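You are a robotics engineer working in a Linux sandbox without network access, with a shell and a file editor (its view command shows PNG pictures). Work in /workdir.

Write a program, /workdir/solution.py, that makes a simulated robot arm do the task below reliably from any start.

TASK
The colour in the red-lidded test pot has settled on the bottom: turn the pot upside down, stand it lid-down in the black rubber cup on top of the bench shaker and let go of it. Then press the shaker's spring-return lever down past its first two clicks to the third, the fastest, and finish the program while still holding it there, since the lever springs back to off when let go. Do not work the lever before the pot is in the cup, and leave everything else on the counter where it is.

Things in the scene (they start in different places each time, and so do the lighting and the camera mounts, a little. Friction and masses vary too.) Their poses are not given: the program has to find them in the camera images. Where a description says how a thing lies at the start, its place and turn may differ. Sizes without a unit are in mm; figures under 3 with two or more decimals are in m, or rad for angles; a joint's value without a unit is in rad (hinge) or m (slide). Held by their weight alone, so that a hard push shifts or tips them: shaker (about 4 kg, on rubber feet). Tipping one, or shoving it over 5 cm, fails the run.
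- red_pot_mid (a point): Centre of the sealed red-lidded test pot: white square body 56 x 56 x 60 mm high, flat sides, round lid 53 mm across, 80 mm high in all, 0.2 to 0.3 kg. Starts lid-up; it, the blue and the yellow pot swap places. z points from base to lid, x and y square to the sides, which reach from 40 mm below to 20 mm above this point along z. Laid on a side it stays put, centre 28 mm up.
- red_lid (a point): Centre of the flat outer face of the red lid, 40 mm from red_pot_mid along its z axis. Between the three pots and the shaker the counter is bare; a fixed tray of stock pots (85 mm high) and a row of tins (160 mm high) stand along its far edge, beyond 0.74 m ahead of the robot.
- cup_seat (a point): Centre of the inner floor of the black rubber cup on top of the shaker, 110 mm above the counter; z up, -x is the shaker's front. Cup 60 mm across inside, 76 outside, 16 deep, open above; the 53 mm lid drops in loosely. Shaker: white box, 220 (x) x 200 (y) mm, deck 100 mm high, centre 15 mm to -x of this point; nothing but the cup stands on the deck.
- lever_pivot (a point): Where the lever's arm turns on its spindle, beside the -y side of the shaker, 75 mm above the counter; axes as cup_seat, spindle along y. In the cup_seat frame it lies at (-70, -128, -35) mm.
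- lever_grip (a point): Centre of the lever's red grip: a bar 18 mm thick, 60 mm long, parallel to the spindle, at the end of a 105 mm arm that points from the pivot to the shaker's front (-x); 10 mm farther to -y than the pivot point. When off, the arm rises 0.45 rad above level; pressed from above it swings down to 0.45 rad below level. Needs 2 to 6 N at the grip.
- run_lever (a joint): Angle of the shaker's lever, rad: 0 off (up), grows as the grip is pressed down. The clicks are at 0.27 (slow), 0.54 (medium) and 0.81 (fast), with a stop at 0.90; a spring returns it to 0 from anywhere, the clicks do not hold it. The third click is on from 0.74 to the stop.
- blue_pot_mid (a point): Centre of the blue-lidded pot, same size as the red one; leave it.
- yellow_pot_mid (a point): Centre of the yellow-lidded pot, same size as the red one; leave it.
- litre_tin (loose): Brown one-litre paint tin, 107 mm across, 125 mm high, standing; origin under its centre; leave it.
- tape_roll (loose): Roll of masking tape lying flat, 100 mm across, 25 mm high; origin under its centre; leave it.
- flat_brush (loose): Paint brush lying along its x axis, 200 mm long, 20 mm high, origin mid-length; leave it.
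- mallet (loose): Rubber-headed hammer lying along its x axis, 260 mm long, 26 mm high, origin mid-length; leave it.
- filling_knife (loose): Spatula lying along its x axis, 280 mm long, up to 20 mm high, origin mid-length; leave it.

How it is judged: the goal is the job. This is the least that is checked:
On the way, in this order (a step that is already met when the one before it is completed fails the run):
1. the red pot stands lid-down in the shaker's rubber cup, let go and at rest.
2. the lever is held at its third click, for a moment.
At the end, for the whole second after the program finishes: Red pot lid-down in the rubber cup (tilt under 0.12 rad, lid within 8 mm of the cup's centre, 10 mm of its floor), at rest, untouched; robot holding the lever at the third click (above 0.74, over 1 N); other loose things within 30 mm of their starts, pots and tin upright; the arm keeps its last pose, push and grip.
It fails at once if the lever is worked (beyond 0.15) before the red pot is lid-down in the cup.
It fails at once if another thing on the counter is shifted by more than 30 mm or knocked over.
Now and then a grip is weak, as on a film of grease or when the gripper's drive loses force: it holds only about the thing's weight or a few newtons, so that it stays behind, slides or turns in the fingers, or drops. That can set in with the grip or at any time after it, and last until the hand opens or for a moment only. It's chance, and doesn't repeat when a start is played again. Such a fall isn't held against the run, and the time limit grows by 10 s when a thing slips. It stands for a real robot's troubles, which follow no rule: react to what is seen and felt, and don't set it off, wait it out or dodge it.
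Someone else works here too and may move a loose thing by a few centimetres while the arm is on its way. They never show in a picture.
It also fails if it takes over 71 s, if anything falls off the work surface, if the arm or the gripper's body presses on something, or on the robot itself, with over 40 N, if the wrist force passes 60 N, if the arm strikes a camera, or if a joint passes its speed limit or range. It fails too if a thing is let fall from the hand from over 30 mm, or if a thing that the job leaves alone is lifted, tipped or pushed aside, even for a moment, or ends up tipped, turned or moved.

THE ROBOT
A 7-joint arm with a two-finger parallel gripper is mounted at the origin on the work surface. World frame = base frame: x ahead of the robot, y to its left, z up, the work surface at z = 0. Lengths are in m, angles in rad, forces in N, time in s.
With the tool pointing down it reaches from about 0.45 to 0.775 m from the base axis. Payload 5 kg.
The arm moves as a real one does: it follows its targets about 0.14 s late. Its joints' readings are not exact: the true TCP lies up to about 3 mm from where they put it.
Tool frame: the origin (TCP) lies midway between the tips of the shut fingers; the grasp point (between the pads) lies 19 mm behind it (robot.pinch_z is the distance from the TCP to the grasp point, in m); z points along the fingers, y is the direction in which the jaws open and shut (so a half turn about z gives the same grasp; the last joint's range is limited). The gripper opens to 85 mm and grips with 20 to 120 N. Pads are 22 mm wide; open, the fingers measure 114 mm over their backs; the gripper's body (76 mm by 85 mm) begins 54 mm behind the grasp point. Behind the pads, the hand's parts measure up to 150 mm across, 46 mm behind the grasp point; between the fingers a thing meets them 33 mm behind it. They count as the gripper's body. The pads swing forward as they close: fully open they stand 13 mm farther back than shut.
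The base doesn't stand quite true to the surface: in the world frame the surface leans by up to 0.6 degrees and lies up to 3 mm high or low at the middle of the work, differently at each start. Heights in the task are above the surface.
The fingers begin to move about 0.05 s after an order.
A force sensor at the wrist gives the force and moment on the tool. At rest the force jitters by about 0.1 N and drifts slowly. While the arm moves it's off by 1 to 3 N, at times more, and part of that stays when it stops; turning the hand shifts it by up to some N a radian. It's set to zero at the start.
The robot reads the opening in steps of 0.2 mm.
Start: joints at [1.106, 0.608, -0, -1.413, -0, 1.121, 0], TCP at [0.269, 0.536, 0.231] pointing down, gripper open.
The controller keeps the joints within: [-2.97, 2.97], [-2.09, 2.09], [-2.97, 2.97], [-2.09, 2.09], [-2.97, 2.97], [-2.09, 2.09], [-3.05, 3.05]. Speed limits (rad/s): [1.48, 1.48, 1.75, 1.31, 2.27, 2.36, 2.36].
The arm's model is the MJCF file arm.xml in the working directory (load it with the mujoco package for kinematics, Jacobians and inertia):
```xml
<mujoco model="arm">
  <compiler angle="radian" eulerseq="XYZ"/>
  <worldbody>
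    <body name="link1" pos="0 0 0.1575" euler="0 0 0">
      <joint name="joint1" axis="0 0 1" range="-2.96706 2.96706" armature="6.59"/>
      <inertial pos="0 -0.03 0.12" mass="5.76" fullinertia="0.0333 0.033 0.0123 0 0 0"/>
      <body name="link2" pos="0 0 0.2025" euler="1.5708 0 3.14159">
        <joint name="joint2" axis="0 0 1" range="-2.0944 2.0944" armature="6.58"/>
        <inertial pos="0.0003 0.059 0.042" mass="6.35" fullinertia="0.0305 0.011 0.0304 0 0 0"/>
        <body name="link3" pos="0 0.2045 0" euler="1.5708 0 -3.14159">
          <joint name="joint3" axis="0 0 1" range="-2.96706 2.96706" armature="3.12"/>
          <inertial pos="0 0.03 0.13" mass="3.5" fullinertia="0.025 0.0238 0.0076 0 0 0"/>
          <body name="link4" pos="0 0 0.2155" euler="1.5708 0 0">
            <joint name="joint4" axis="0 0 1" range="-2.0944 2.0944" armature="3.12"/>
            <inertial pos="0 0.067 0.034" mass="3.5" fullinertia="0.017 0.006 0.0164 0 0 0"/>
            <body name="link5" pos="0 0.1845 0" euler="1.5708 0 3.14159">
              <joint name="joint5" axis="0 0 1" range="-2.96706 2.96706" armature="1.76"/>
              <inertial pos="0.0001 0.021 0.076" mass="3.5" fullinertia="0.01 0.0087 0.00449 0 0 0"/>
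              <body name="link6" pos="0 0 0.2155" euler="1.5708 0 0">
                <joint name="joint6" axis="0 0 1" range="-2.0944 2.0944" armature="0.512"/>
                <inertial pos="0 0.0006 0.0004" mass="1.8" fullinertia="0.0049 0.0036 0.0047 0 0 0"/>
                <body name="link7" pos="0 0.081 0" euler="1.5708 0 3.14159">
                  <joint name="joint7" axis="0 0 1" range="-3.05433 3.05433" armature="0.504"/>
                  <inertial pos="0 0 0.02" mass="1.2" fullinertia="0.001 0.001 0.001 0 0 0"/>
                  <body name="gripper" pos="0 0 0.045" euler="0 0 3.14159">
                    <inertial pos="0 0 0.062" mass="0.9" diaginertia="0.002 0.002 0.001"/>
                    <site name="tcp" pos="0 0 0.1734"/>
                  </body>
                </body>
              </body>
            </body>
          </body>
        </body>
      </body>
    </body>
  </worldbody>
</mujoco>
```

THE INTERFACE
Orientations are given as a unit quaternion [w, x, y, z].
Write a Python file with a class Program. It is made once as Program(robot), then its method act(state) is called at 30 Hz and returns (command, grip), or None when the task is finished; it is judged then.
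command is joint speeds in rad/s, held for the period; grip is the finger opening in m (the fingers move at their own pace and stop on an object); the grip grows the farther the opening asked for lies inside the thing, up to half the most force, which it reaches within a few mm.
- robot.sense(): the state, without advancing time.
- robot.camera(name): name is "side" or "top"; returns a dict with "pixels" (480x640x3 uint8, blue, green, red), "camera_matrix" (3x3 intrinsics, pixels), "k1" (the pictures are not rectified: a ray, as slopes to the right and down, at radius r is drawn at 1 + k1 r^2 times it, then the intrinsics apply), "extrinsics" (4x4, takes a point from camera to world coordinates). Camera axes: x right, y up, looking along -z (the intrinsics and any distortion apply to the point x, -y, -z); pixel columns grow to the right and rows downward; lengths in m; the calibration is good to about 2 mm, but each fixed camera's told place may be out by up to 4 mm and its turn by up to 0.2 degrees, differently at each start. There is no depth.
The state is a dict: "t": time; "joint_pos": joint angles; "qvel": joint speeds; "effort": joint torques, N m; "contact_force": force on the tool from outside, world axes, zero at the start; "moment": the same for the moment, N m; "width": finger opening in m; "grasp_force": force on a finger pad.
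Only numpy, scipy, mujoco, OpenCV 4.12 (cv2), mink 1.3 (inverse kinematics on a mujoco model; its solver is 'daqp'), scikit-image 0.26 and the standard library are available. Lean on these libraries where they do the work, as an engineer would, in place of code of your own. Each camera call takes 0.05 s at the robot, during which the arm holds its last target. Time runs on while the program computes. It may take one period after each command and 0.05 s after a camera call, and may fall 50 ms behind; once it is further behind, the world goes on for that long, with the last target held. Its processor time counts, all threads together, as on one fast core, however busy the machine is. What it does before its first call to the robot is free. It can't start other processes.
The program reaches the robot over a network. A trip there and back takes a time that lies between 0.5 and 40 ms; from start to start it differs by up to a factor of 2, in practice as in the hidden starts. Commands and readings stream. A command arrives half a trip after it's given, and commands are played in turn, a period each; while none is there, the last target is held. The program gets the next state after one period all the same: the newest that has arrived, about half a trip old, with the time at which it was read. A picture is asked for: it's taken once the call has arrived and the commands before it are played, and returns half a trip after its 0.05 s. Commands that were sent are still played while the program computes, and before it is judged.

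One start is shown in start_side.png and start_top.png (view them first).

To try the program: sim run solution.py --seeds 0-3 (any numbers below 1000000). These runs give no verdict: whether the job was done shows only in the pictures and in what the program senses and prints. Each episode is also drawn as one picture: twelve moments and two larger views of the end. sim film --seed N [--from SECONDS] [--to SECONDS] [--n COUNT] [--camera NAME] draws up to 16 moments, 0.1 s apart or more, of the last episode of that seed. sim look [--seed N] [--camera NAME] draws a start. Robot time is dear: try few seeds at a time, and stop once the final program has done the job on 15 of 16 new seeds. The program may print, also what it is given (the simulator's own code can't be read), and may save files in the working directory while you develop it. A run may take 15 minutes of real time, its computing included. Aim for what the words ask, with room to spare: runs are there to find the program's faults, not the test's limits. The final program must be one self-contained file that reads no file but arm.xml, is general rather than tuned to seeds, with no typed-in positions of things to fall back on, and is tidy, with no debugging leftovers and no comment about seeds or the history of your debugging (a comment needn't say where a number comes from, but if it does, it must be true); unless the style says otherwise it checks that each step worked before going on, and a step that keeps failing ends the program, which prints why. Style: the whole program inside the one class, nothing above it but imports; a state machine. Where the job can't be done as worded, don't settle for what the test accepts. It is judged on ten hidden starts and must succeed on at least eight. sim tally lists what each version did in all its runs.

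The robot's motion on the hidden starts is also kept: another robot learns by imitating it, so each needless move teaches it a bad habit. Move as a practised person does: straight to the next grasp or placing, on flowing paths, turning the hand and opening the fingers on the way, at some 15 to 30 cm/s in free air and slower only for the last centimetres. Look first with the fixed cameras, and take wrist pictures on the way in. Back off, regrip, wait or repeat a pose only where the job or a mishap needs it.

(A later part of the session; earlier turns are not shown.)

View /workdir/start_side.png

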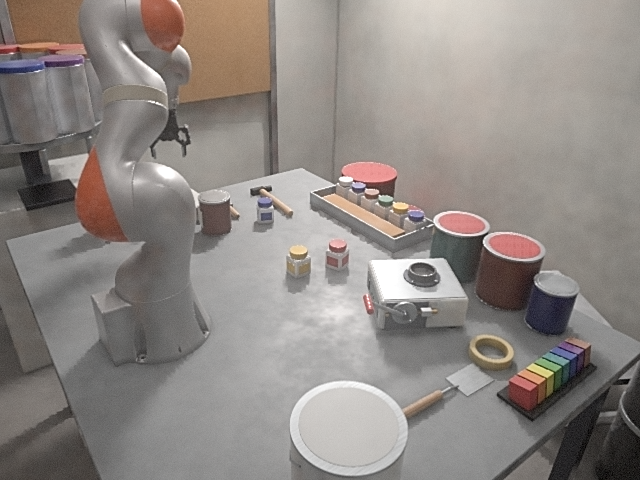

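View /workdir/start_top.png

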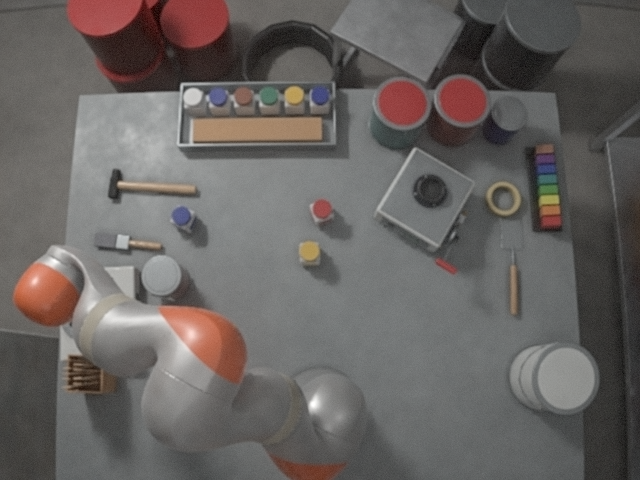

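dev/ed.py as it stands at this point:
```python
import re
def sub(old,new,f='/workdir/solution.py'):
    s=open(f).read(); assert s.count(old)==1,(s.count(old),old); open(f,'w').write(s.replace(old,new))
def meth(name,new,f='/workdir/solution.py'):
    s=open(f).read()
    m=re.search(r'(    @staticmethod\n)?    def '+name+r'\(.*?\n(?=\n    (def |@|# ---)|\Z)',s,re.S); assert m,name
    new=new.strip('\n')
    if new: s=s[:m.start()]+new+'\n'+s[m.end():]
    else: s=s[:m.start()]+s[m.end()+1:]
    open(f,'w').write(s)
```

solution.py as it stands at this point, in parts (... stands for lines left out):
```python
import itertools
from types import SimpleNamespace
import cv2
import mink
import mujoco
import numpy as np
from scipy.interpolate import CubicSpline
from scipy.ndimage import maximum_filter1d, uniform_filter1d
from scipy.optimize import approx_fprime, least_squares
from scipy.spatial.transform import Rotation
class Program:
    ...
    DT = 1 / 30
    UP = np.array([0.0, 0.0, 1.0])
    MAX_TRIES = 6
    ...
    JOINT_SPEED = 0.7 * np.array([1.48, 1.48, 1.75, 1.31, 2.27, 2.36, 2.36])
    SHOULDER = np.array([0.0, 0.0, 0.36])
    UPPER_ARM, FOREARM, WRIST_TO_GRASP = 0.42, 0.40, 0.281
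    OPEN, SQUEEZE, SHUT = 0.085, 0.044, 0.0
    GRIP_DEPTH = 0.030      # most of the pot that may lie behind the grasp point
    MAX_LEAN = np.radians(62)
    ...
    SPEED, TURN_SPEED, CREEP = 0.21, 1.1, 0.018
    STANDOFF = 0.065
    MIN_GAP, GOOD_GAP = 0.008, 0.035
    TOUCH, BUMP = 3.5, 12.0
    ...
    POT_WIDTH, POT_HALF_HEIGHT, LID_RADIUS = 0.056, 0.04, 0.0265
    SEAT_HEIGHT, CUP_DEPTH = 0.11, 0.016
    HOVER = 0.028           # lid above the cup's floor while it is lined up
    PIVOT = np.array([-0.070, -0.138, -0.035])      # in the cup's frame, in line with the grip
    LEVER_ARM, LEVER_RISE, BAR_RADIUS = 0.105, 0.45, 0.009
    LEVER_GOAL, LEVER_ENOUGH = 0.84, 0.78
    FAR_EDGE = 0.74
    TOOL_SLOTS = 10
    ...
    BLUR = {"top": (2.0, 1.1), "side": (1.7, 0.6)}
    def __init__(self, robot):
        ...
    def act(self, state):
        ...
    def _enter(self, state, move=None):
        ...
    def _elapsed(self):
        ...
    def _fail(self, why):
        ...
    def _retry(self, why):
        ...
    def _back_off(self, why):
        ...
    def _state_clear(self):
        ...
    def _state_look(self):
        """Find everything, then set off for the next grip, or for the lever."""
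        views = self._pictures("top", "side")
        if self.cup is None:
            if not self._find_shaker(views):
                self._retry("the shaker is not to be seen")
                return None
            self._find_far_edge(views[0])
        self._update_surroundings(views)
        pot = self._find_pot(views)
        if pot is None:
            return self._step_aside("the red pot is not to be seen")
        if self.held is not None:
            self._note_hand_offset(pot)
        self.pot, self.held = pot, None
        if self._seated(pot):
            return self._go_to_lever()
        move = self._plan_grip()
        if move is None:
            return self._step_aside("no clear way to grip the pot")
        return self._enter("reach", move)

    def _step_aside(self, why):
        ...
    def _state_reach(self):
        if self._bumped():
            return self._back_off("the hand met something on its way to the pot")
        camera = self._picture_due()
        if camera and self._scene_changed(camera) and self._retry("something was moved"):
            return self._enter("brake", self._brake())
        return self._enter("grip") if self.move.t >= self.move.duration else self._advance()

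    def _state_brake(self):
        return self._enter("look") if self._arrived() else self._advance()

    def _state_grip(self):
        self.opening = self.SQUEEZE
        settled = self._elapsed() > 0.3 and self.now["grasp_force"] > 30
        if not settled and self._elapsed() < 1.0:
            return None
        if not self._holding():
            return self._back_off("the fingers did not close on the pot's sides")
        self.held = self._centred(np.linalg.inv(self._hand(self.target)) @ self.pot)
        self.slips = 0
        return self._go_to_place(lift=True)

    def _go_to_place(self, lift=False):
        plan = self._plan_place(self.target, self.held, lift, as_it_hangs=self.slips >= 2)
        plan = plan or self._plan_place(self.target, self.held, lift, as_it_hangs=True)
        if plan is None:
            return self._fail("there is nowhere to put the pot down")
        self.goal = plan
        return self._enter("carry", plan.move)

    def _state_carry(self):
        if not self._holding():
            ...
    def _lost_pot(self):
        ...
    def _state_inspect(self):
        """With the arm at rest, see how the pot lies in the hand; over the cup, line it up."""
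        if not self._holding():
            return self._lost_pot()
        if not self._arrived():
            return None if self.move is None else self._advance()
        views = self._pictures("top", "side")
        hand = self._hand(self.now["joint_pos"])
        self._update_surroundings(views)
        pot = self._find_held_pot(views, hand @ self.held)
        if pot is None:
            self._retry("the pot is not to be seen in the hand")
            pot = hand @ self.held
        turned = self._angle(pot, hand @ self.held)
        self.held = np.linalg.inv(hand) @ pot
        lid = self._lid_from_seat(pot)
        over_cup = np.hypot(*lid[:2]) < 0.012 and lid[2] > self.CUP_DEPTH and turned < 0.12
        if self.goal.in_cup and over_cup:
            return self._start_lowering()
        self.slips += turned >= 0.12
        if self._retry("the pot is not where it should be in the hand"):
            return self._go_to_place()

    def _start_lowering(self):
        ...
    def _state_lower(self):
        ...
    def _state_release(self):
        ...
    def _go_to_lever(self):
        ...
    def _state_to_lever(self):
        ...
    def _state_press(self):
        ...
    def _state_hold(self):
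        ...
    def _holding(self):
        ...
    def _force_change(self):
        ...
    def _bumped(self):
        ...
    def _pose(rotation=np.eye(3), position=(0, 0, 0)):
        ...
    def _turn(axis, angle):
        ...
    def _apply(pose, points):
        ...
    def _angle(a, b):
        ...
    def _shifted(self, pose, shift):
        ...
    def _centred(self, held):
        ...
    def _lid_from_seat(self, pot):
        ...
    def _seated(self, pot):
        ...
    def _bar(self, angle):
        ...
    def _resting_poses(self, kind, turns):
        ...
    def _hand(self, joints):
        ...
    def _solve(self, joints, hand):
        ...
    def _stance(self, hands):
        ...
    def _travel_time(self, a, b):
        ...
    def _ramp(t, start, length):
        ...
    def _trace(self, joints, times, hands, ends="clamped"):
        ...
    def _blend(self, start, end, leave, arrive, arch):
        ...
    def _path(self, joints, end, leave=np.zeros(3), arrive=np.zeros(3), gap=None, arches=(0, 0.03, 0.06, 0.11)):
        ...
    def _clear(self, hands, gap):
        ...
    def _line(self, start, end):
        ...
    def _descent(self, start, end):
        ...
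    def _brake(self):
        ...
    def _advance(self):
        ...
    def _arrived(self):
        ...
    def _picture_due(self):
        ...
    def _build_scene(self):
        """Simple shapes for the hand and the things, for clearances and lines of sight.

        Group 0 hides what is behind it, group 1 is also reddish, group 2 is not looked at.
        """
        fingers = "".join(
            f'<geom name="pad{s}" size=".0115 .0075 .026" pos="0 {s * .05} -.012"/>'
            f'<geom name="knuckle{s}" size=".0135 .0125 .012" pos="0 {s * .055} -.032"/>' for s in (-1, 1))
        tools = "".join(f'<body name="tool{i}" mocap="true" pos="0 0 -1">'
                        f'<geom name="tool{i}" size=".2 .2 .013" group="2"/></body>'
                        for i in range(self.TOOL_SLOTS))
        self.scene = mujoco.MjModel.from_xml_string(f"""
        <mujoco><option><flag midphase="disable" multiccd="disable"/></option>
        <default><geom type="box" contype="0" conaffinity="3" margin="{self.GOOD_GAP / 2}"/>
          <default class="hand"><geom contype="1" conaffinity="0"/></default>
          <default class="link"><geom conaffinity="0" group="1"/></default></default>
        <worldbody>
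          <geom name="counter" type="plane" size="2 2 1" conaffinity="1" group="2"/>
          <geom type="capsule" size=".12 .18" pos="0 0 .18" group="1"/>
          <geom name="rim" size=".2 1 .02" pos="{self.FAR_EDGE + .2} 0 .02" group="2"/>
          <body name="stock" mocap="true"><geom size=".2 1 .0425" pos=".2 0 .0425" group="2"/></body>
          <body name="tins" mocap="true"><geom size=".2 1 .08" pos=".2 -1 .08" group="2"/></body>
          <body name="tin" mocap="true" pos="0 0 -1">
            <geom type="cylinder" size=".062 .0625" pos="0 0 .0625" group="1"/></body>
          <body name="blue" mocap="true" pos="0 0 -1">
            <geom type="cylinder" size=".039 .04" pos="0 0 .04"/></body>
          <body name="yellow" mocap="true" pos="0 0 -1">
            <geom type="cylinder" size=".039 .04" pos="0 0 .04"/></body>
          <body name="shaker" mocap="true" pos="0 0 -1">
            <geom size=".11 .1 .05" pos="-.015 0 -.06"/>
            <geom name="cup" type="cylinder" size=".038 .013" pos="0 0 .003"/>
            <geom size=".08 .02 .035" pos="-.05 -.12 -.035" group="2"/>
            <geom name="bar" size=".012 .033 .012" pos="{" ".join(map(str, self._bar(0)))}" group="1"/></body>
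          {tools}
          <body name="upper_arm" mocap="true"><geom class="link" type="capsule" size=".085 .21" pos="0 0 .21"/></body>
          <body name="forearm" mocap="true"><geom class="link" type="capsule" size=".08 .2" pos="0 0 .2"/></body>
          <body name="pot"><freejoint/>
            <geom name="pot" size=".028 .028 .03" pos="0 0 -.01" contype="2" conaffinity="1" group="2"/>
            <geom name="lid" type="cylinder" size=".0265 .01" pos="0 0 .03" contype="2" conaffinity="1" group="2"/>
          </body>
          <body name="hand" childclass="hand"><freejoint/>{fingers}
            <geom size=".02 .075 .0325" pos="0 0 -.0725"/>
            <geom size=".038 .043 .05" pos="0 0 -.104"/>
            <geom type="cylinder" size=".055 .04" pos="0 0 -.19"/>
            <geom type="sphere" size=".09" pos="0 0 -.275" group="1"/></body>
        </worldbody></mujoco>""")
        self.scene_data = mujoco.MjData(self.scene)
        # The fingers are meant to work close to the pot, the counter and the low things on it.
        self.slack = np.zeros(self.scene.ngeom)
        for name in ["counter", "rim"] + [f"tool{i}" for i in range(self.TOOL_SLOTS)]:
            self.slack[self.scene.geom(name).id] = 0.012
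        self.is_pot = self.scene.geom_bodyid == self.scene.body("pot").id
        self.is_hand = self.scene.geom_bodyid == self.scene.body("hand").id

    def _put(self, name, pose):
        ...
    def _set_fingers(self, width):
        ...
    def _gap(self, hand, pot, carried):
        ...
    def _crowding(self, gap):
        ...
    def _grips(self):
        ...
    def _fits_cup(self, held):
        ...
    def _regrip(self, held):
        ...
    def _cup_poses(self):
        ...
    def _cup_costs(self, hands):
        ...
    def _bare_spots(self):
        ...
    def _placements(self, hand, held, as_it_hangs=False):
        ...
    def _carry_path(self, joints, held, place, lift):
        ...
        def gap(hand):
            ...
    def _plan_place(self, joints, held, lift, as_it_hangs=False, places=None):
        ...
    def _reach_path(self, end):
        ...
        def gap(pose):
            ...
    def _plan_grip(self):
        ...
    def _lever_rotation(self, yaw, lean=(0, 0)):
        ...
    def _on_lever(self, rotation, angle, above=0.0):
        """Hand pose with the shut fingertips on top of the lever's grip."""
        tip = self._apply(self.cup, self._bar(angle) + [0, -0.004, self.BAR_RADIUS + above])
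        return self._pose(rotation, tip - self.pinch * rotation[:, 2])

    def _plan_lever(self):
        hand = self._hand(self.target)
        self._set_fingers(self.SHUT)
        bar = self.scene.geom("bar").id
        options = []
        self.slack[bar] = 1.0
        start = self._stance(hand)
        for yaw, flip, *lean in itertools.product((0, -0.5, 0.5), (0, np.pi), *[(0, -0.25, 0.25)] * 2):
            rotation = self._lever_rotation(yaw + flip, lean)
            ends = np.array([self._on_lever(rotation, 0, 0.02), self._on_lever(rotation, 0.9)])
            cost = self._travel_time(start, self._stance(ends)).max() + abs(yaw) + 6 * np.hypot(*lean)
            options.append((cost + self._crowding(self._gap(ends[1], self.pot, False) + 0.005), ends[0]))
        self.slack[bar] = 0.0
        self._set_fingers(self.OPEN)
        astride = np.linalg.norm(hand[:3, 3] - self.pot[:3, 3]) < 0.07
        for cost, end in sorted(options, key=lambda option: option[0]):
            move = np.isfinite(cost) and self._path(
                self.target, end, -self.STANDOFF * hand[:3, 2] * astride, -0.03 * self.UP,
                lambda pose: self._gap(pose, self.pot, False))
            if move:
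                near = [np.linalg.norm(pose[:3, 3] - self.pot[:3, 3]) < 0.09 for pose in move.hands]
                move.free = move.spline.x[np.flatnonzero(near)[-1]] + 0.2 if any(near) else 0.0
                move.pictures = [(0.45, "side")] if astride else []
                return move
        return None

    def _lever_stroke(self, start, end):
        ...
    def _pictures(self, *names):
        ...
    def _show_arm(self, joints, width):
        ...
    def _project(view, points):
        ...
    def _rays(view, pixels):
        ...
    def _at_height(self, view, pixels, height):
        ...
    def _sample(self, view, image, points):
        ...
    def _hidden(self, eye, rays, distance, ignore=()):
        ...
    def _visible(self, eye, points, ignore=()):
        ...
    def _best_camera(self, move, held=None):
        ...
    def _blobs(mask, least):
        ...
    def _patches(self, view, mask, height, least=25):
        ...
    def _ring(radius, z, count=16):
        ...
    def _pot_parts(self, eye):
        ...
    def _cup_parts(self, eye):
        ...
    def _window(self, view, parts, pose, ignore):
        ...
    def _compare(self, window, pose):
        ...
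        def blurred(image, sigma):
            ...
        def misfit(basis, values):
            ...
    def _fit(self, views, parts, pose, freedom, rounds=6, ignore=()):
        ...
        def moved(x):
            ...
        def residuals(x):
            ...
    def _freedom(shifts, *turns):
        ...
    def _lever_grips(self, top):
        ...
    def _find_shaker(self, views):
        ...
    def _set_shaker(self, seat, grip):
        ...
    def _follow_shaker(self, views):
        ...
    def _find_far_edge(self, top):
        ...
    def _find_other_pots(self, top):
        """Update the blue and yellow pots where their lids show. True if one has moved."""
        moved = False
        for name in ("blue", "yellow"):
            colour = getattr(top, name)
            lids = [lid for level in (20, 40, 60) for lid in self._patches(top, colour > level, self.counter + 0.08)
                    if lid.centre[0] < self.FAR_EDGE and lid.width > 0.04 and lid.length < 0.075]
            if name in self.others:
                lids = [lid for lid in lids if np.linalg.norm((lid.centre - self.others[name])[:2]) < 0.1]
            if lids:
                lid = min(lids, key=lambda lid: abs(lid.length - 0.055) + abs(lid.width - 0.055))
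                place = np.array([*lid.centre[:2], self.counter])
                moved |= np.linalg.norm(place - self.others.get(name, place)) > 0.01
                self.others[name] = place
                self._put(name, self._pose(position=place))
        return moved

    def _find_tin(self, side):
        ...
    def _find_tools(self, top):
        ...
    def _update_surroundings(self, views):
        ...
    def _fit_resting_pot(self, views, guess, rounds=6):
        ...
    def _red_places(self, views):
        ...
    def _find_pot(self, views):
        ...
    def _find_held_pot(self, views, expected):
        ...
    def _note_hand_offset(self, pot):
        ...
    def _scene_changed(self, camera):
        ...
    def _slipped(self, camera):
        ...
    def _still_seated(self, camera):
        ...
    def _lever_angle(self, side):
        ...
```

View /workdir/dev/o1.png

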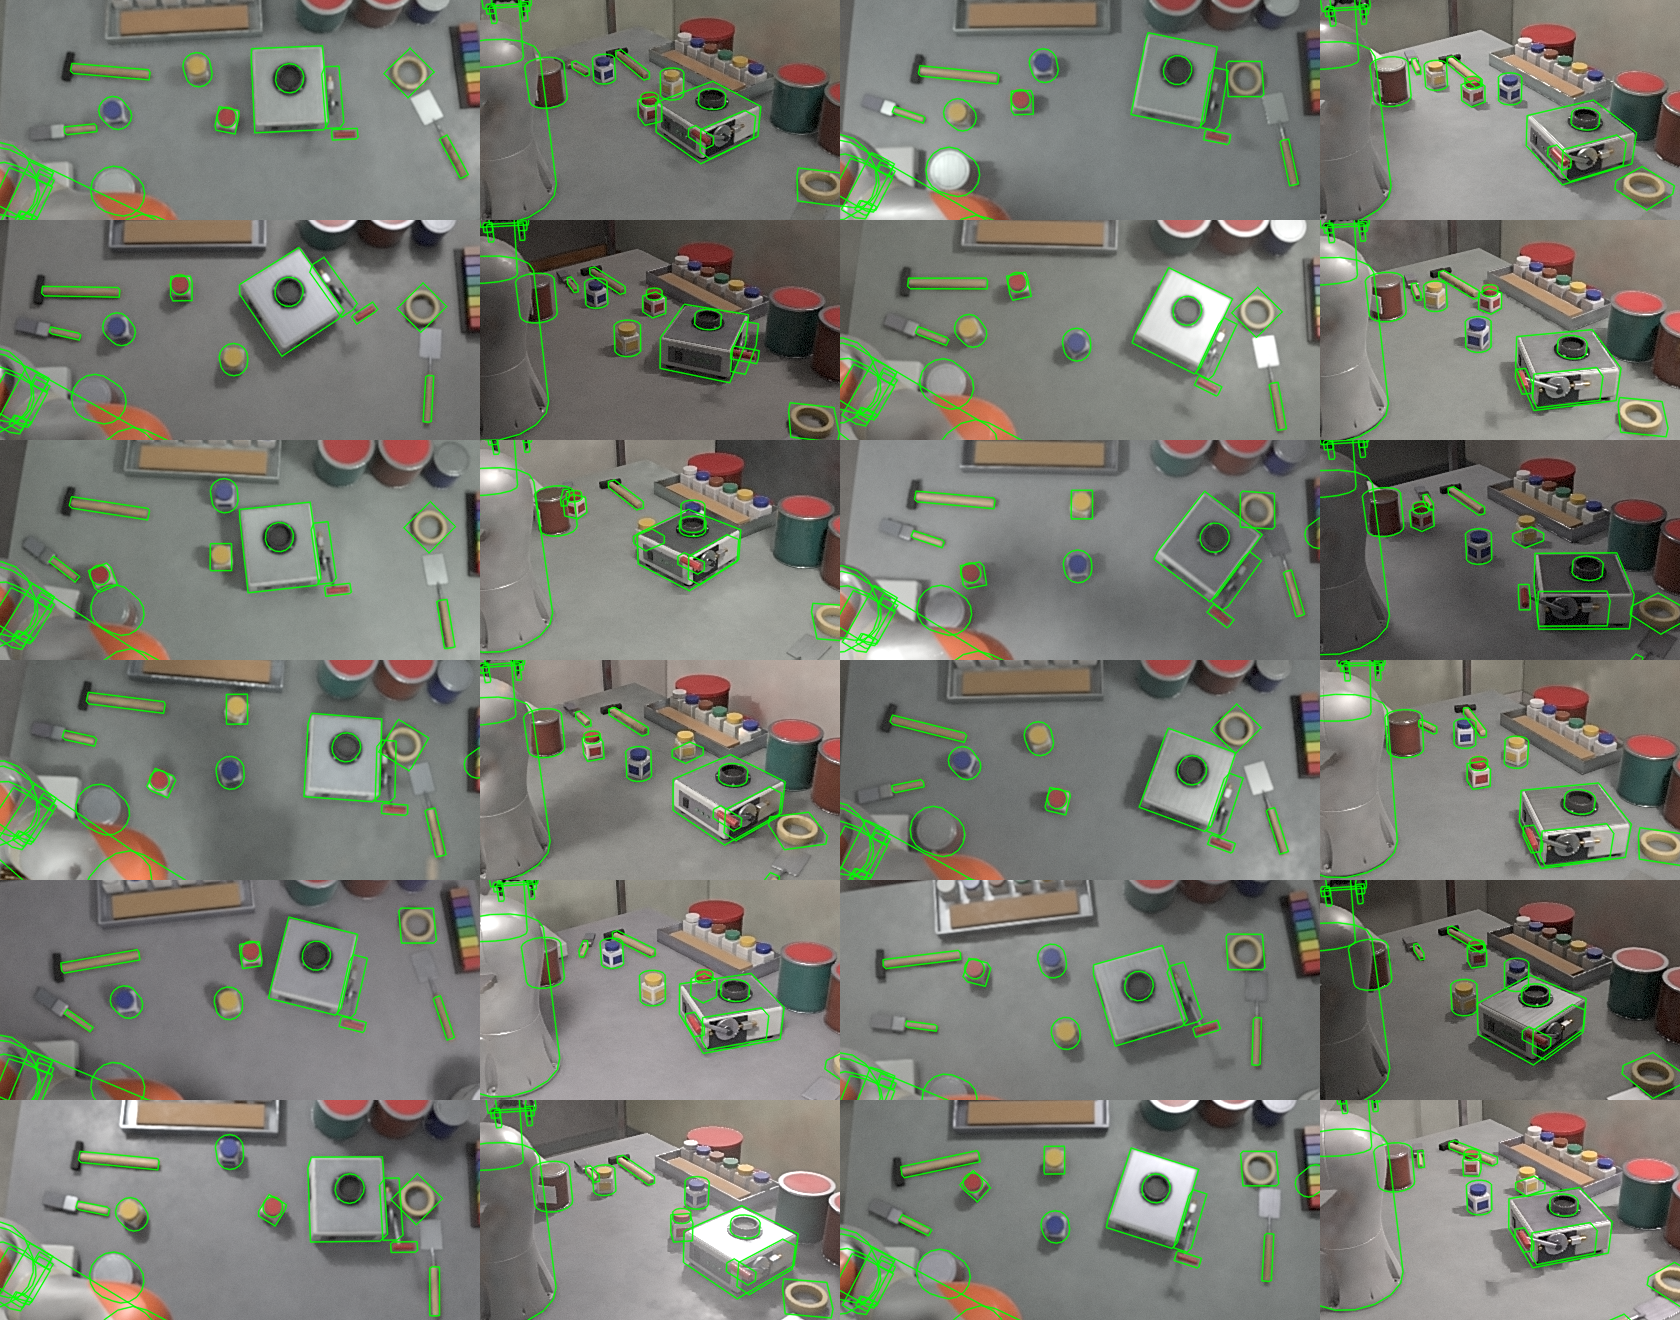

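```bash
cd /workdir; cat > dev/e2.py <<'E'
from ed import *
sub('''                    if lid.centre[0] < self.FAR_EDGE and lid.width > 0.04 and lid.length < 0.075]''',
'''                    if lid.centre[0] < self.FAR_EDGE and lid.centre[1] > self.cup[1, 3]
                    and lid.width > 0.04 and lid.length < 0.075]''')
sub('<geom size=".08 .02 .035" pos="-.05 -.12 -.035" group="2"/>','<geom size=".06 .02 .032" pos="-.042 -.12 -.035" group="2"/>')
sub('''        tip = self._apply(self.cup, self._bar(angle) + [0, -0.004, self.BAR_RADIUS + above])
        return self._pose(rotation, tip - self.pinch * rotation[:, 2])''','''        bar = self._apply(self.cup, self._bar(angle) + [0, -0.005, above])
        return self._pose(rotation, bar - (self.BAR_RADIUS + self.pinch) * rotation[:, 2])''')
sub('itertools.product((0, -0.5, 0.5), (0, np.pi), *[(0, -0.25, 0.25)] * 2)','itertools.product((0, -0.5, 0.5), (0, np.pi), (0, -0.2, 0.2), (0, -0.15, 0.15))')
sub('+ abs(yaw) + 6 * np.hypot(*lean)','+ 2 * abs(yaw) + 8 * abs(lean[0]) + 3 * abs(lean[1])')
meth('_state_grip','''
    def _state_grip(self):
        """Close the fingers, and plan the carry while they move."""
        if self.opening != self.SQUEEZE:
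            self.opening, self.goal, self.slips = self.SQUEEZE, None, 0
            return None
        if self.goal is None:
            self.held = self._centred(np.linalg.inv(self._hand(self.target)) @ self.pot)
            self._choose_place(lift=True)
            return None
        if not (self._holding() and self.now["grasp_force"] > 30) and self._elapsed() < 1.2:
            return None
        if not self._holding():
            return self._back_off("the fingers did not close on the pot's sides")
        return self._enter("carry", self.goal.move)
''')
meth('_go_to_place','''
    def _choose_place(self, lift=False):
        """Plan the next placing. A pot that keeps slipping is put down as it hangs, to be gripped afresh."""
        self.goal = ((self.slips < 2 and self._plan_place(self.target, self.held, lift))
                     or self._plan_place(self.target, self.held, lift, as_it_hangs=True))
        if self.goal is None:
            self._fail("there is nowhere to put the pot down")
        return self.goal is not None
''')
sub('''        if self._retry("the pot is not where it should be in the hand"):
            return self._go_to_place()''','''        if self._retry("the pot is not where it should be in the hand") and self._choose_place():
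            return self._enter("carry", self.goal.move)''')
sub('''            self._find_far_edge(views[0])
        self._update_surroundings(views)
''','''            self._find_far_edge(views[0])
        self._update_surroundings(views)
        if len(self.others) < 2:
            return self._step_aside("the blue or the yellow pot is not to be seen")
''')
sub('self._enter("grip") if self.move.t >= self.move.duration else','self._enter("grip") if self.move.t >= self.move.duration else')
E
cd dev; python e2.py; cd ..; OMP_NUM_THREADS=1 python dev/offline.py | grep -iE "lever|NO|cup" | cut -c1-150
cat > dev/wrap_tail.py <<'E'


import pickle as _pk, time as _time, hashlib as _h
_Base = Program
class _Robot:
    def __init__(s, r, log): s.r=r; s.log=log
    @property
    def pinch_z(s): return s.r.pinch_z
    def sense(s): return s.r.sense()
    def camera(s, n):
        c=s.r.camera(n); st=s.r.sense()
        s.log['pics'].append(dict(name=n,shot=c,state=st,phase=s.p.state,**s.p._snap())); return c
class Program(_Base):
    def __init__(s, robot):
        s.log={'pics':[],'ticks':[],'fits':[]}; r=_Robot(robot,s.log); r.p=s
        super().__init__(r); s.last=None
    def _snap(s):
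        c=lambda x: None if x is None else np.array(x)
        return dict(pot=c(s.pot),held=c(s.held),cup=c(s.cup),off=c(s.hand_offset),target=c(s.target))
    def _fit(s, views, parts, pose, freedom, *a, **k):
        f=super()._fit(views,parts,pose,freedom,*a,**k)
        s.log['fits'].append((s.now['t'],s.state,[v.name for v in views],pose,f and vars(f)))
        if f and s.state not in('look',) : print('    fit %s %s d='%(s.state,[v.name for v in views]),np.round((f.pose-pose)[:3,3]*1000,1),'ang %.3f mis %.3f cams %d'%(s._angle(f.pose,pose),f.mismatch,f.cameras))
        elif not f and s.state!='look': print('    fit none',s.state,[v.name for v in views])
        return f
    def _save(s):
        key=_h.md5(s.log['pics'][0]['shot']['extrinsics'].tobytes()).hexdigest()[:6]
        _pk.dump(s.log,open(f'data/run_{key}.pkl','wb')); print('log',key)
    def act(s, st):
        t=_time.process_time(); before=s.state
        try: out=super().act(st)
        except Exception:
            import traceback; print(traceback.format_exc()); out=None
        cpu=_time.process_time()-t
        s.log['ticks'].append(dict(st,phase=before,target=s.target.copy(),opening=s.opening,cpu=cpu))
        if s.state!=before:
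            h=s._hand(st['joint_pos'])
            x=''
            if before=='look' and s.pot is not None: x='pot %s zz %.2f off %s'%(s.pot[:3,3].round(3),s.pot[2,2],(s.hand_offset*1000).round(1))
            if before=='lower': x='height %.1f dF %s'%((h[2,3]-s.goal.hand[2,3])*1000 if hasattr(s.goal,'hand') else 0,s._force_change().round(1))
            if before=='grip': x='w %.4f f %.0f'%(st['width'],st['grasp_force'])
            print('%5.2f %s>%s cpu %.2f'%(st['t'],before,s.state,cpu),x)
        if out is None or st['t']>69:
            s._save(); return None
        return out
E
cat > dev/go.sh <<'E'
cd /workdir; cat solution.py dev/wrap_tail.py $2 > dev/logged.py; sim run dev/logged.py --seeds $1
E
bash dev/go.sh 0
```

```text
0 cup [ 0.541 -0.226  0.109] pot [0.593 0.147 0.04 ] mis 0.005 2 far 0.83 -0.13 t 0.06 0.13 0.16
    lever T=2.1 v 0.64 at [ 0.365 -0.356  0.168] lean az  -44 tilt  0 gap  0 zmax 0.26 trav [0.8 0.6 0.  0.6 0.8 0.8 0.3] side
1 cup [ 0.538 -0.256  0.108] pot [ 0.511 -0.005  0.037] mis 0.016 2 far 0.74 -0.13 t 0.06 0.12 0.24
    lever T=2.0 v 0.66 at [ 0.417 -0.437  0.167] lean az  -46 tilt  0 gap  0 zmax 0.23 trav [0.8 0.4 0.  0.3 0.8 0.6 0.3] side
2 cup [ 0.58  -0.308  0.11 ] pot [0.658 0.033 0.042] mis 0.004 2 far 0.83 -0.13 t 0.05 0.13 0.18
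    lever T=2.4 v 0.70 at [ 0.364 -0.334  0.169] lean az  -43 tilt  0 gap  0 zmax 0.31 trav [0.7 0.7 0.  0.9 0.9 1.  0.8] side
3 cup [ 0.626 -0.266  0.11 ] pot [0.502 0.365 0.035] mis 0.012 2 far 0.83 -0.13 t 0.06 0.14 0.19
   NO LEVER
4 cup [ 0.605 -0.226  0.111] pot [0.561 0.154 0.04 ] mis 0.007 2 far 0.82 -0.13 t 0.06 0.13 0.65
    lever T=2.1 v 0.62 at [ 0.455 -0.384  0.169] lean az  -40 tilt  0 gap  0 zmax 0.26 trav [0.8 0.4 0.  0.3 0.9 0.6 0.2] side
5 cup [ 0.516 -0.255  0.11 ] pot [0.566 0.227 0.044] mis 0.010 2 far 0.83 -0.13 t 0.05 0.13 0.10
    lever T=2.2 v 0.61 at [ 0.313 -0.333  0.168] lean az  -47 tilt  0 gap  0 zmax 0.26 trav [0.8 0.6 0.  0.7 0.8 0.8 0.4] side
6 cup [ 0.541 -0.261  0.111] pot [0.625 0.289 0.04 ] mis 0.015 2 far 0.83 -0.13 t 0.06 0.14 0.42
    lever T=2.0 v 0.66 at [ 0.408 -0.434  0.17 ] lean az  -47 tilt  0 gap  0 zmax 0.23 trav [0.8 0.4 0.  0.3 0.8 0.6 0.3] side
7 cup [ 0.575 -0.251  0.111] pot [0.518 0.457 0.044] mis 0.007 2 far 0.83 -0.13 t 0.05 0.13 0.16
    lever T=2.0 v 0.60 at [ 0.404 -0.386  0.169] lean az  -44 tilt  0 gap  0 zmax 0.24 trav [0.7 0.4 0.  0.5 0.7 0.6 0.3] side
8 cup [ 0.554 -0.141  0.109] pot [0.632 0.032 0.036] mis 0.007 2 far 0.82 -0.13 t 0.05 0.14 0.44
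    lever T=2.4 v 0.71 at [ 0.364 -0.248  0.167] lean az  -34 tilt  0 gap  0 zmax 0.32 trav [0.2 0.8 0.  1.2 0.2 1.2 0.8] side
9 cup [ 0.581 -0.169  0.11 ] pot [0.482 0.042 0.038] mis 0.005 2 far 0.83 -0.13 t 0.05 0.12 0.15
    lever T=2.3 v 0.56 at [ 0.391 -0.276  0.168] lean az  -35 tilt  0 gap  0 zmax 0.26 trav [0.8 0.6 0.  0.6 0.9 0.8 0.5] side
10 cup [ 0.548 -0.287  0.111] pot [0.669 0.087 0.041] mis 0.008 2 far 0.83 -0.13 t 0.05 0.14 0.41
    lever T=2.1 v 0.62 at [ 0.367 -0.407  0.169] lean az  -48 tilt  0 gap  0 zmax 0.26 trav [0.8 0.5 0.  0.5 0.9 0.7 0.3] side
11 cup [ 0.584 -0.085  0.11 ] pot [0.485 0.06  0.039] mis 0.007 2 far 0.82 -0.13 t 0.05 0.12 0.44
    lever T=2.1 v 0.63 at [ 0.474 -0.273  0.169] lean az  -30 tilt  0 gap  0 zmax 0.26 trav [0.8 0.5 0.  0.5 0.8 0.7 0.3] side
12 cup [ 0.584 -0.109  0.111] pot [0.493 0.069 0.037] mis 0.009 2 far 0.83 -0.13 t 0.05 0.14 0.25
    lever T=2.1 v 0.62 at [ 0.418 -0.251  0.169] lean az  -31 tilt  0 gap  0 zmax 0.26 trav [0.8 0.6 0.  0.6 0.8 0.8 0.4] side
13 cup [ 0.609 -0.232  0.109] pot [0.537 0.205 0.04 ] mis 0.004 2 far 0.83 -0.13 t 0.05 0.12 0.37
    lever T=2.3 v 0.53 at [ 0.418 -0.337  0.168] lean az  -39 tilt  0 gap  0 zmax 0.26 trav [0.7 0.5 0.  0.5 0.9 0.7 0.5] side
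14 cup [ 0.592 -0.107  0.11 ] pot [0.627 0.197 0.037] mis 0.007 2 far 0.83 -0.13 t 0.06 0.14 0.15
    lever T=2.2 v 0.71 at [ 0.533 -0.317  0.168] lean az  -31 tilt  0 gap  0 zmax 0.23 trav [0.2 0.7 0.2 1.  0.6 1.1 0.9] side
15 cup [ 0.55  -0.245  0.108] pot [0.632 0.233 0.041] mis 0.010 2 far 0.82 -0.13 t 0.06 0.12 0.09
    lever T=2.2 v 0.63 at [ 0.34  -0.304  0.167] lean az  -42 tilt  0 gap  0 zmax 0.27 trav [0.7 0.6 0.  0.7 0.7 0.8 0.6] side
16 cup [ 0.556 -0.059  0.111] pot [0.429 0.437 0.037] mis 0.010 2 far 0.83 -0.13 t 0.06 0.12 0.07
    lever T=2.1 v 0.66 at [ 0.418 -0.228  0.17 ] lean az  -29 tilt  0 gap  0 zmax 0.26 trav [0.8 0.6 0.  0.6 0.8 0.8 0.3] side
17 cup [ 0.538 -0.312  0.11 ] pot [0.431 0.354 0.042] mis 0.011 2 far 0.82 -0.13 t 0.06 0.13 0.10
    lever T=2.3 v 0.63 at [ 0.32  -0.327  0.168] lean az  -46 tilt  0 gap  0 zmax 0.31 trav [0.7 0.7 0.  0.8 0.9 0.9 0.3] side
18 cup [ 0.57  -0.234  0.111] pot [0.438 0.274 0.043] mis 0.009 2 far 0.83 -0.13 t 0.06 0.13 0.13
    lever T=2.0 v 0.61 at [ 0.407 -0.379  0.169] lean az  -43 tilt  0 gap  0 zmax 0.24 trav [0.7 0.4 0.  0.5 0.7 0.6 0.3] side
19 cup [ 0.508 -0.281  0.109] pot [0.444 0.09  0.041] mis 0.008 2 far 0.83 -0.13 t 0.07 0.14 0.14
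    lever T=2.1 v 0.59 at [ 0.303 -0.353  0.168] lean az  -49 tilt  0 gap  0 zmax 0.24 trav [0.8 0.5 0.  0.5 0.8 0.7 0.4] side
20 cup [ 0.569 -0.203  0.111] pot [ 0.613 -0.026  0.038] mis 0.004 2 far 0.83 -0.13 t 0.06 0.12 0.30
    lever T=2.2 v 0.71 at [ 0.365 -0.279  0.169] lean az  -38 tilt  0 gap  0 zmax 0.26 trav [0.7 0.7 0.  0.9 0.8 1.  0.6] side
21 cup [ 0.514 -0.14   0.109] pot [0.632 0.308 0.032] mis 0.007 2 far 0.83 -0.13 t 0.05 0.14 0.15
    lever T=2.0 v 0.69 at [ 0.374 -0.308  0.167] lean az  -39 tilt  0 gap  0 zmax 0.24 trav [0.8 0.5 0.  0.5 0.6 0.7 0.3] side
22 cup [ 0.569 -0.248  0.11 ] pot [ 0.521 -0.042  0.037] mis 0.004 2 far 0.83 -0.13 t 0.05 0.12 0.14
    lever T=2.1 v 0.60 at [ 0.411 -0.399  0.169] lean az  -44 tilt  0 gap  0 zmax 0.26 trav [0.8 0.5 0.  0.5 0.8 0.7 0.3] side
23 cup [ 0.543 -0.177  0.111] pot [0.579 0.339 0.034] mis 0.016 2 far 0.83 -0.13 t 0.06 0.13 0.44
    lever T=2.4 v 0.70 at [ 0.34  -0.264  0.168] lean az -109 tilt 11 gap  0 zmax 0.32 trav [0.4 0.7 0.  1.2 0.2 1.1 1. ] side
seed 0: ran (23.22 s, 2.88 s of it while the program computed)
  peaks (forces smoothed over 0.04 s; joint_speed as a share of its limit): {'wrist_N': 39.94, 'joint_speed': 0.71}
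  printed:
     0.00 look>reach cpu 0.40 pot [0.593 0.147 0.04 ] zz 1.00 off [0. 0. 0.]
        fit reach ['side'] d= [0.7 0.7 0. ] ang 0.000 mis 0.008 cams 1
     3.70 reach>grip cpu 0.00 
     4.03 grip>carry cpu 0.00 w 0.0550 f 64
        fit carry ['top'] d= [ 4.3  5.6 -2.3] ang 0.010 mis 0.008 cams 1
     6.88 carry>lower cpu 0.00 
     7.02 lower>release cpu 0.00 height 9.7 dF [-1.1  1.9  5.8]
     7.22 release>look cpu 0.00 
     7.25 look>reach cpu 0.09 pot [0.625 0.1   0.028] zz 0.00 off [ 3.5 -0.9 -0. ]
     9.53 reach>grip cpu 0.00 
     9.86 grip>carry cpu 0.00 w 0.0554 f 62
    12.32 carry>inspect cpu 0.00 
        fit inspect ['top', 'side'] d= [ 3.7  6.5 -3.6] ang 0.039 mis 0.430 cams 2
        fit inspect ['top', 'side'] d= [15.4 10.3 -1.7] ang 0.334 mis 1.000 cams 2
        fit inspect ['top', 'side'] d= [ 3.9  0.7 -1.8] ang 0.068 mis 1.000 cams 2
        fit inspect ['top', 'side'] d= [6.  3.4 1.5] ang 0.315 mis 0.693 cams 2
        fit inspect ['top', 'side'] d= [ 1.   0.8 -2.1] ang 0.326 mis 0.475 cams 2
        fit inspect ['top', 'side'] d= [ 4.   6.9 -3.7] ang 0.045 mis 0.439 cams 2
        fit inspect ['top', 'side'] d= [ 4.6 10.4 -6. ] ang 0.427 mis 0.365 cams 2
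        fit inspect ['top', 'side'] d= [-4.7 -2.4  5.8] ang 0.130 mis 0.929 cams 2
        fit inspect ['top', 'side'] d= [  3.2   5.6 -10.5] ang 0.137 mis 0.706 cams 2
        fit inspect ['top', 'side'] d= [  1.2   6.5 -12.4] ang 0.015 mis 0.716 cams 2
        fit inspect ['top', 'side'] d= [ 2.6  2.1 -1.7] ang 0.016 mis 0.435 cams 2
    12.5 s: the pot is not to be seen in the hand
    12.36 inspect>lower cpu 0.44 
    13.5 s: the lid caught on the cup's rim
    13.49 lower>inspect cpu 0.00 height 19.0 dF [-1.2  0.2 12.1]
        fit inspect ['top', 'side'] d= [ 3.6  6.5 -3.9] ang 0.029 mis 0.445 cams 2
        fit inspect ['top', 'side'] d= [9.7 5.6 2.8] ang 0.356 mis 1.000 cams 2
        fit inspect ['top', 'side'] d= [ 4.4  1.2 -2.4] ang 0.001 mis 1.000 cams 2
        fit inspect ['top', 'side'] d= [6.7 4.2 1.1] ang 0.275 mis 0.707 cams 2
        fit inspect ['top', 'side'] d= [-0.  -0.2 -2.4] ang 0.359 mis 0.460 cams 2
        fit inspect ['top', 'side'] d= [ 3.7  6.6 -3.8] ang 0.032 mis 0.447 cams 2
        fit inspect ['top', 'side'] d= [ 3.7  9.  -6.3] ang 0.388 mis 0.346 cams 2
        fit inspect ['top', 'side'] d= [-4.1 -2.1  2.7] ang 0.156 mis 0.928 cams 2
        fit inspect ['top', 'side'] d= [  7.    9.4 -11. ] ang 0.062 mis 0.721 cams 2
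        fit inspect ['top', 'side'] d= [ -0.3   6.7 -10.3] ang 0.010 mis 0.701 cams 2
        fit inspect ['top', 'side'] d= [ 1.7  1.7 -0.8] ang 0.031 mis 0.393 cams 2
    14.3 s: the pot is not to be seen in the hand
    14.19 inspect>lower cpu 0.48 
    15.2 s: the lid caught on the cup's rim
    15.21 lower>inspect cpu 0.00 height 19.0 dF [-0.6  0.2 13. ]
        fit inspect ['top', 'side'] d= [ 3.4  6.3 -3.9] ang 0.024 mis 0.442 cams 2
        fit inspect ['top', 'side'] d= [6.4 2.8 4.7] ang 0.345 mis 1.000 cams 2
        fit inspect ['top', 'side'] d= [ 4.4  1.  -2.2] ang 0.019 mis 1.000 cams 2
        fit inspect ['top', 'side'] d= [6.9 4.2 1.2] ang 0.278 mis 0.705 cams 2
        fit inspect ['top', 'side'] d= [ 0.3  0.1 -2.4] ang 0.353 mis 0.476 cams 2
        fit inspect ['top', 'side'] d= [ 3.5  6.4 -3.9] ang 0.029 mis 0.445 cams 2
        fit inspect ['top', 'side'] d= [ 4.2  9.3 -6.5] ang 0.389 mis 0.352 cams 2
        fit inspect ['top', 'side'] d= [-4.1 -2.   2.8] ang 0.163 mis 0.928 cams 2
        fit inspect ['top', 'side'] d= [  6.9   9.7 -11.2] ang 0.070 mis 0.719 cams 2
        fit inspect ['top', 'side'] d= [ -0.4   6.  -10.8] ang 0.027 mis 0.706 cams 2
        fit inspect ['top', 'side'] d= [ 1.6  1.7 -0.9] ang 0.027 mis 0.403 cams 2
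    16.0 s: the pot is not to be seen in the hand
    15.91 inspect>lower cpu 0.44 
    16.9 s: the lid caught on the cup's rim
    16.89 lower>inspect cpu 0.00 height 19.0 dF [ 0.1 -0.1 12.9]
        fit inspect ['top', 'side'] d= [ 3.5  6.3 -3.9] ang 0.023 mis 0.430 cams 2
        fit inspect ['top', 'side'] d= [4.3 0.6 5.7] ang 0.330 mis 1.000 cams 2
        fit inspect ['top', 'side'] d= [ 4.1  0.9 -2.8] ang 0.025 mis 1.000 cams 2
        fit inspect ['top', 'side'] d= [6.7 4.  1.3] ang 0.276 mis 0.699 cams 2
        fit inspect ['top', 'side'] d= [-0.5 -0.6 -2.2] ang 0.363 mis 0.437 cams 2
        fit inspect ['top', 'side'] d= [ 3.5  6.3 -3.9] ang 0.026 mis 0.430 cams 2
        fit inspect ['top', 'side'] d= [ 4.1  9.3 -6.4] ang 0.395 mis 0.341 cams 2
        fit inspect ['top', 'side'] d= [-3.8 -1.7  2.5] ang 0.160 mis 0.932 cams 2
        fit inspect ['top', 'side'] d= [  6.6   8.9 -10.7] ang 0.063 mis 0.715 cams 2
        fit inspect ['top', 'side'] d= [ 0.2  6.6 -9.9] ang 0.012 mis 0.703 cams 2
        fit inspect ['top', 'side'] d= [ 2.6  2.5 -1.6] ang 0.022 mis 0.416 cams 2
    17.7 s: the pot is not to be seen in the hand
    17.59 inspect>lower cpu 0.44 
    18.6 s: the lid caught on the cup's rim
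    18.56 lower>inspect cpu 0.00 height 19.0 dF [-0.8  0.6 13.7]
        fit inspect ['top', 'side'] d= [ 3.4  6.2 -3.8] ang 0.025 mis 0.429 cams 2
        fit inspect ['top', 'side'] d= [7.1 3.4 3.4] ang 0.326 mis 1.000 cams 2
        fit inspect ['top', 'side'] d= [ 4.4  1.3 -2.8] ang 0.006 mis 1.000 cams 2
        fit inspect ['top', 'side'] d= [6.8 4.5 1.2] ang 0.249 mis 0.714 cams 2
        fit inspect ['top', 'side'] d= [-0.3 -0.5 -2.2] ang 0.360 mis 0.449 cams 2
        fit inspect ['top', 'side'] d= [ 3.4  6.3 -3.9] ang 0.026 mis 0.432 cams 2
        fit inspect ['top', 'side'] d= [ 4.2  9.5 -6.6] ang 0.393 mis 0.350 cams 2
        fit inspect ['top', 'side'] d= [-3.8 -1.7  2.4] ang 0.165 mis 0.928 cams 2
        fit inspect ['top', 'side'] d= [  6.9   9.4 -11.4] ang 0.081 mis 0.720 cams 2
        fit inspect ['top', 'side'] d= [  0.    6.6 -10. ] ang 0.014 mis 0.706 cams 2
        fit inspect ['top', 'side'] d= [ 2.1  2.2 -1.3] ang 0.022 mis 0.408 cams 2
    19.4 s: the pot is not to be seen in the hand
    19.26 inspect>lower cpu 0.46 
    20.2 s: the lid caught on the cup's rim
    20.22 lower>inspect cpu 0.00 height 19.0 dF [-0.7  0.4 13.1]
        fit inspect ['top', 'side'] d= [ 3.4  6.2 -3.9] ang 0.024 mis 0.428 cams 2
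        fit inspect ['top', 'side'] d= [8.3 4.5 2. ] ang 0.316 mis 1.000 cams 2
        fit inspect ['top', 'side'] d= [ 4.4  1.2 -2.7] ang 0.005 mis 1.000 cams 2
        fit inspect ['top', 'side'] d= [6.8 4.2 1.2] ang 0.271 mis 0.700 cams 2
        fit inspect ['top', 'side'] d= [-0.5 -0.6 -2.3] ang 0.363 mis 0.440 cams 2
        fit inspect ['top', 'side'] d= [ 3.4  6.3 -3.9] ang 0.025 mis 0.428 cams 2
        fit inspect ['top', 'side'] d= [ 3.7  8.9 -6.3] ang 0.385 mis 0.346 cams 2
        fit inspect ['top', 'side'] d= [-3.9 -1.8  2.5] ang 0.162 mis 0.932 cams 2
        fit inspect ['top', 'side'] d= [  7.3  10.1 -10.8] ang 0.039 mis 0.715 cams 2
        fit inspect ['top', 'side'] d= [ 0.1  6.6 -9.7] ang 0.011 mis 0.705 cams 2
        fit inspect ['top', 'side'] d= [ 3.2  3.4 -1.8] ang 0.040 mis 0.529 cams 2
    21.0 s: the pot is not to be seen in the hand
    Giving up at 21.0 s: the pot is not to be seen in the hand, 6 times
    20.92 inspect>lower cpu 0.50 
    21.9 s: the lid caught on the cup's rim
    Giving up at 21.9 s: the lid caught on the cup's rim, 6 times
    21.93 lower>failed cpu 0.00 height 19.0 dF [-0.4  0.4 13.5]
    log d662c2
seed 0 drawn, picture: /workdir/pics/film_25_0.png
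1 run
```

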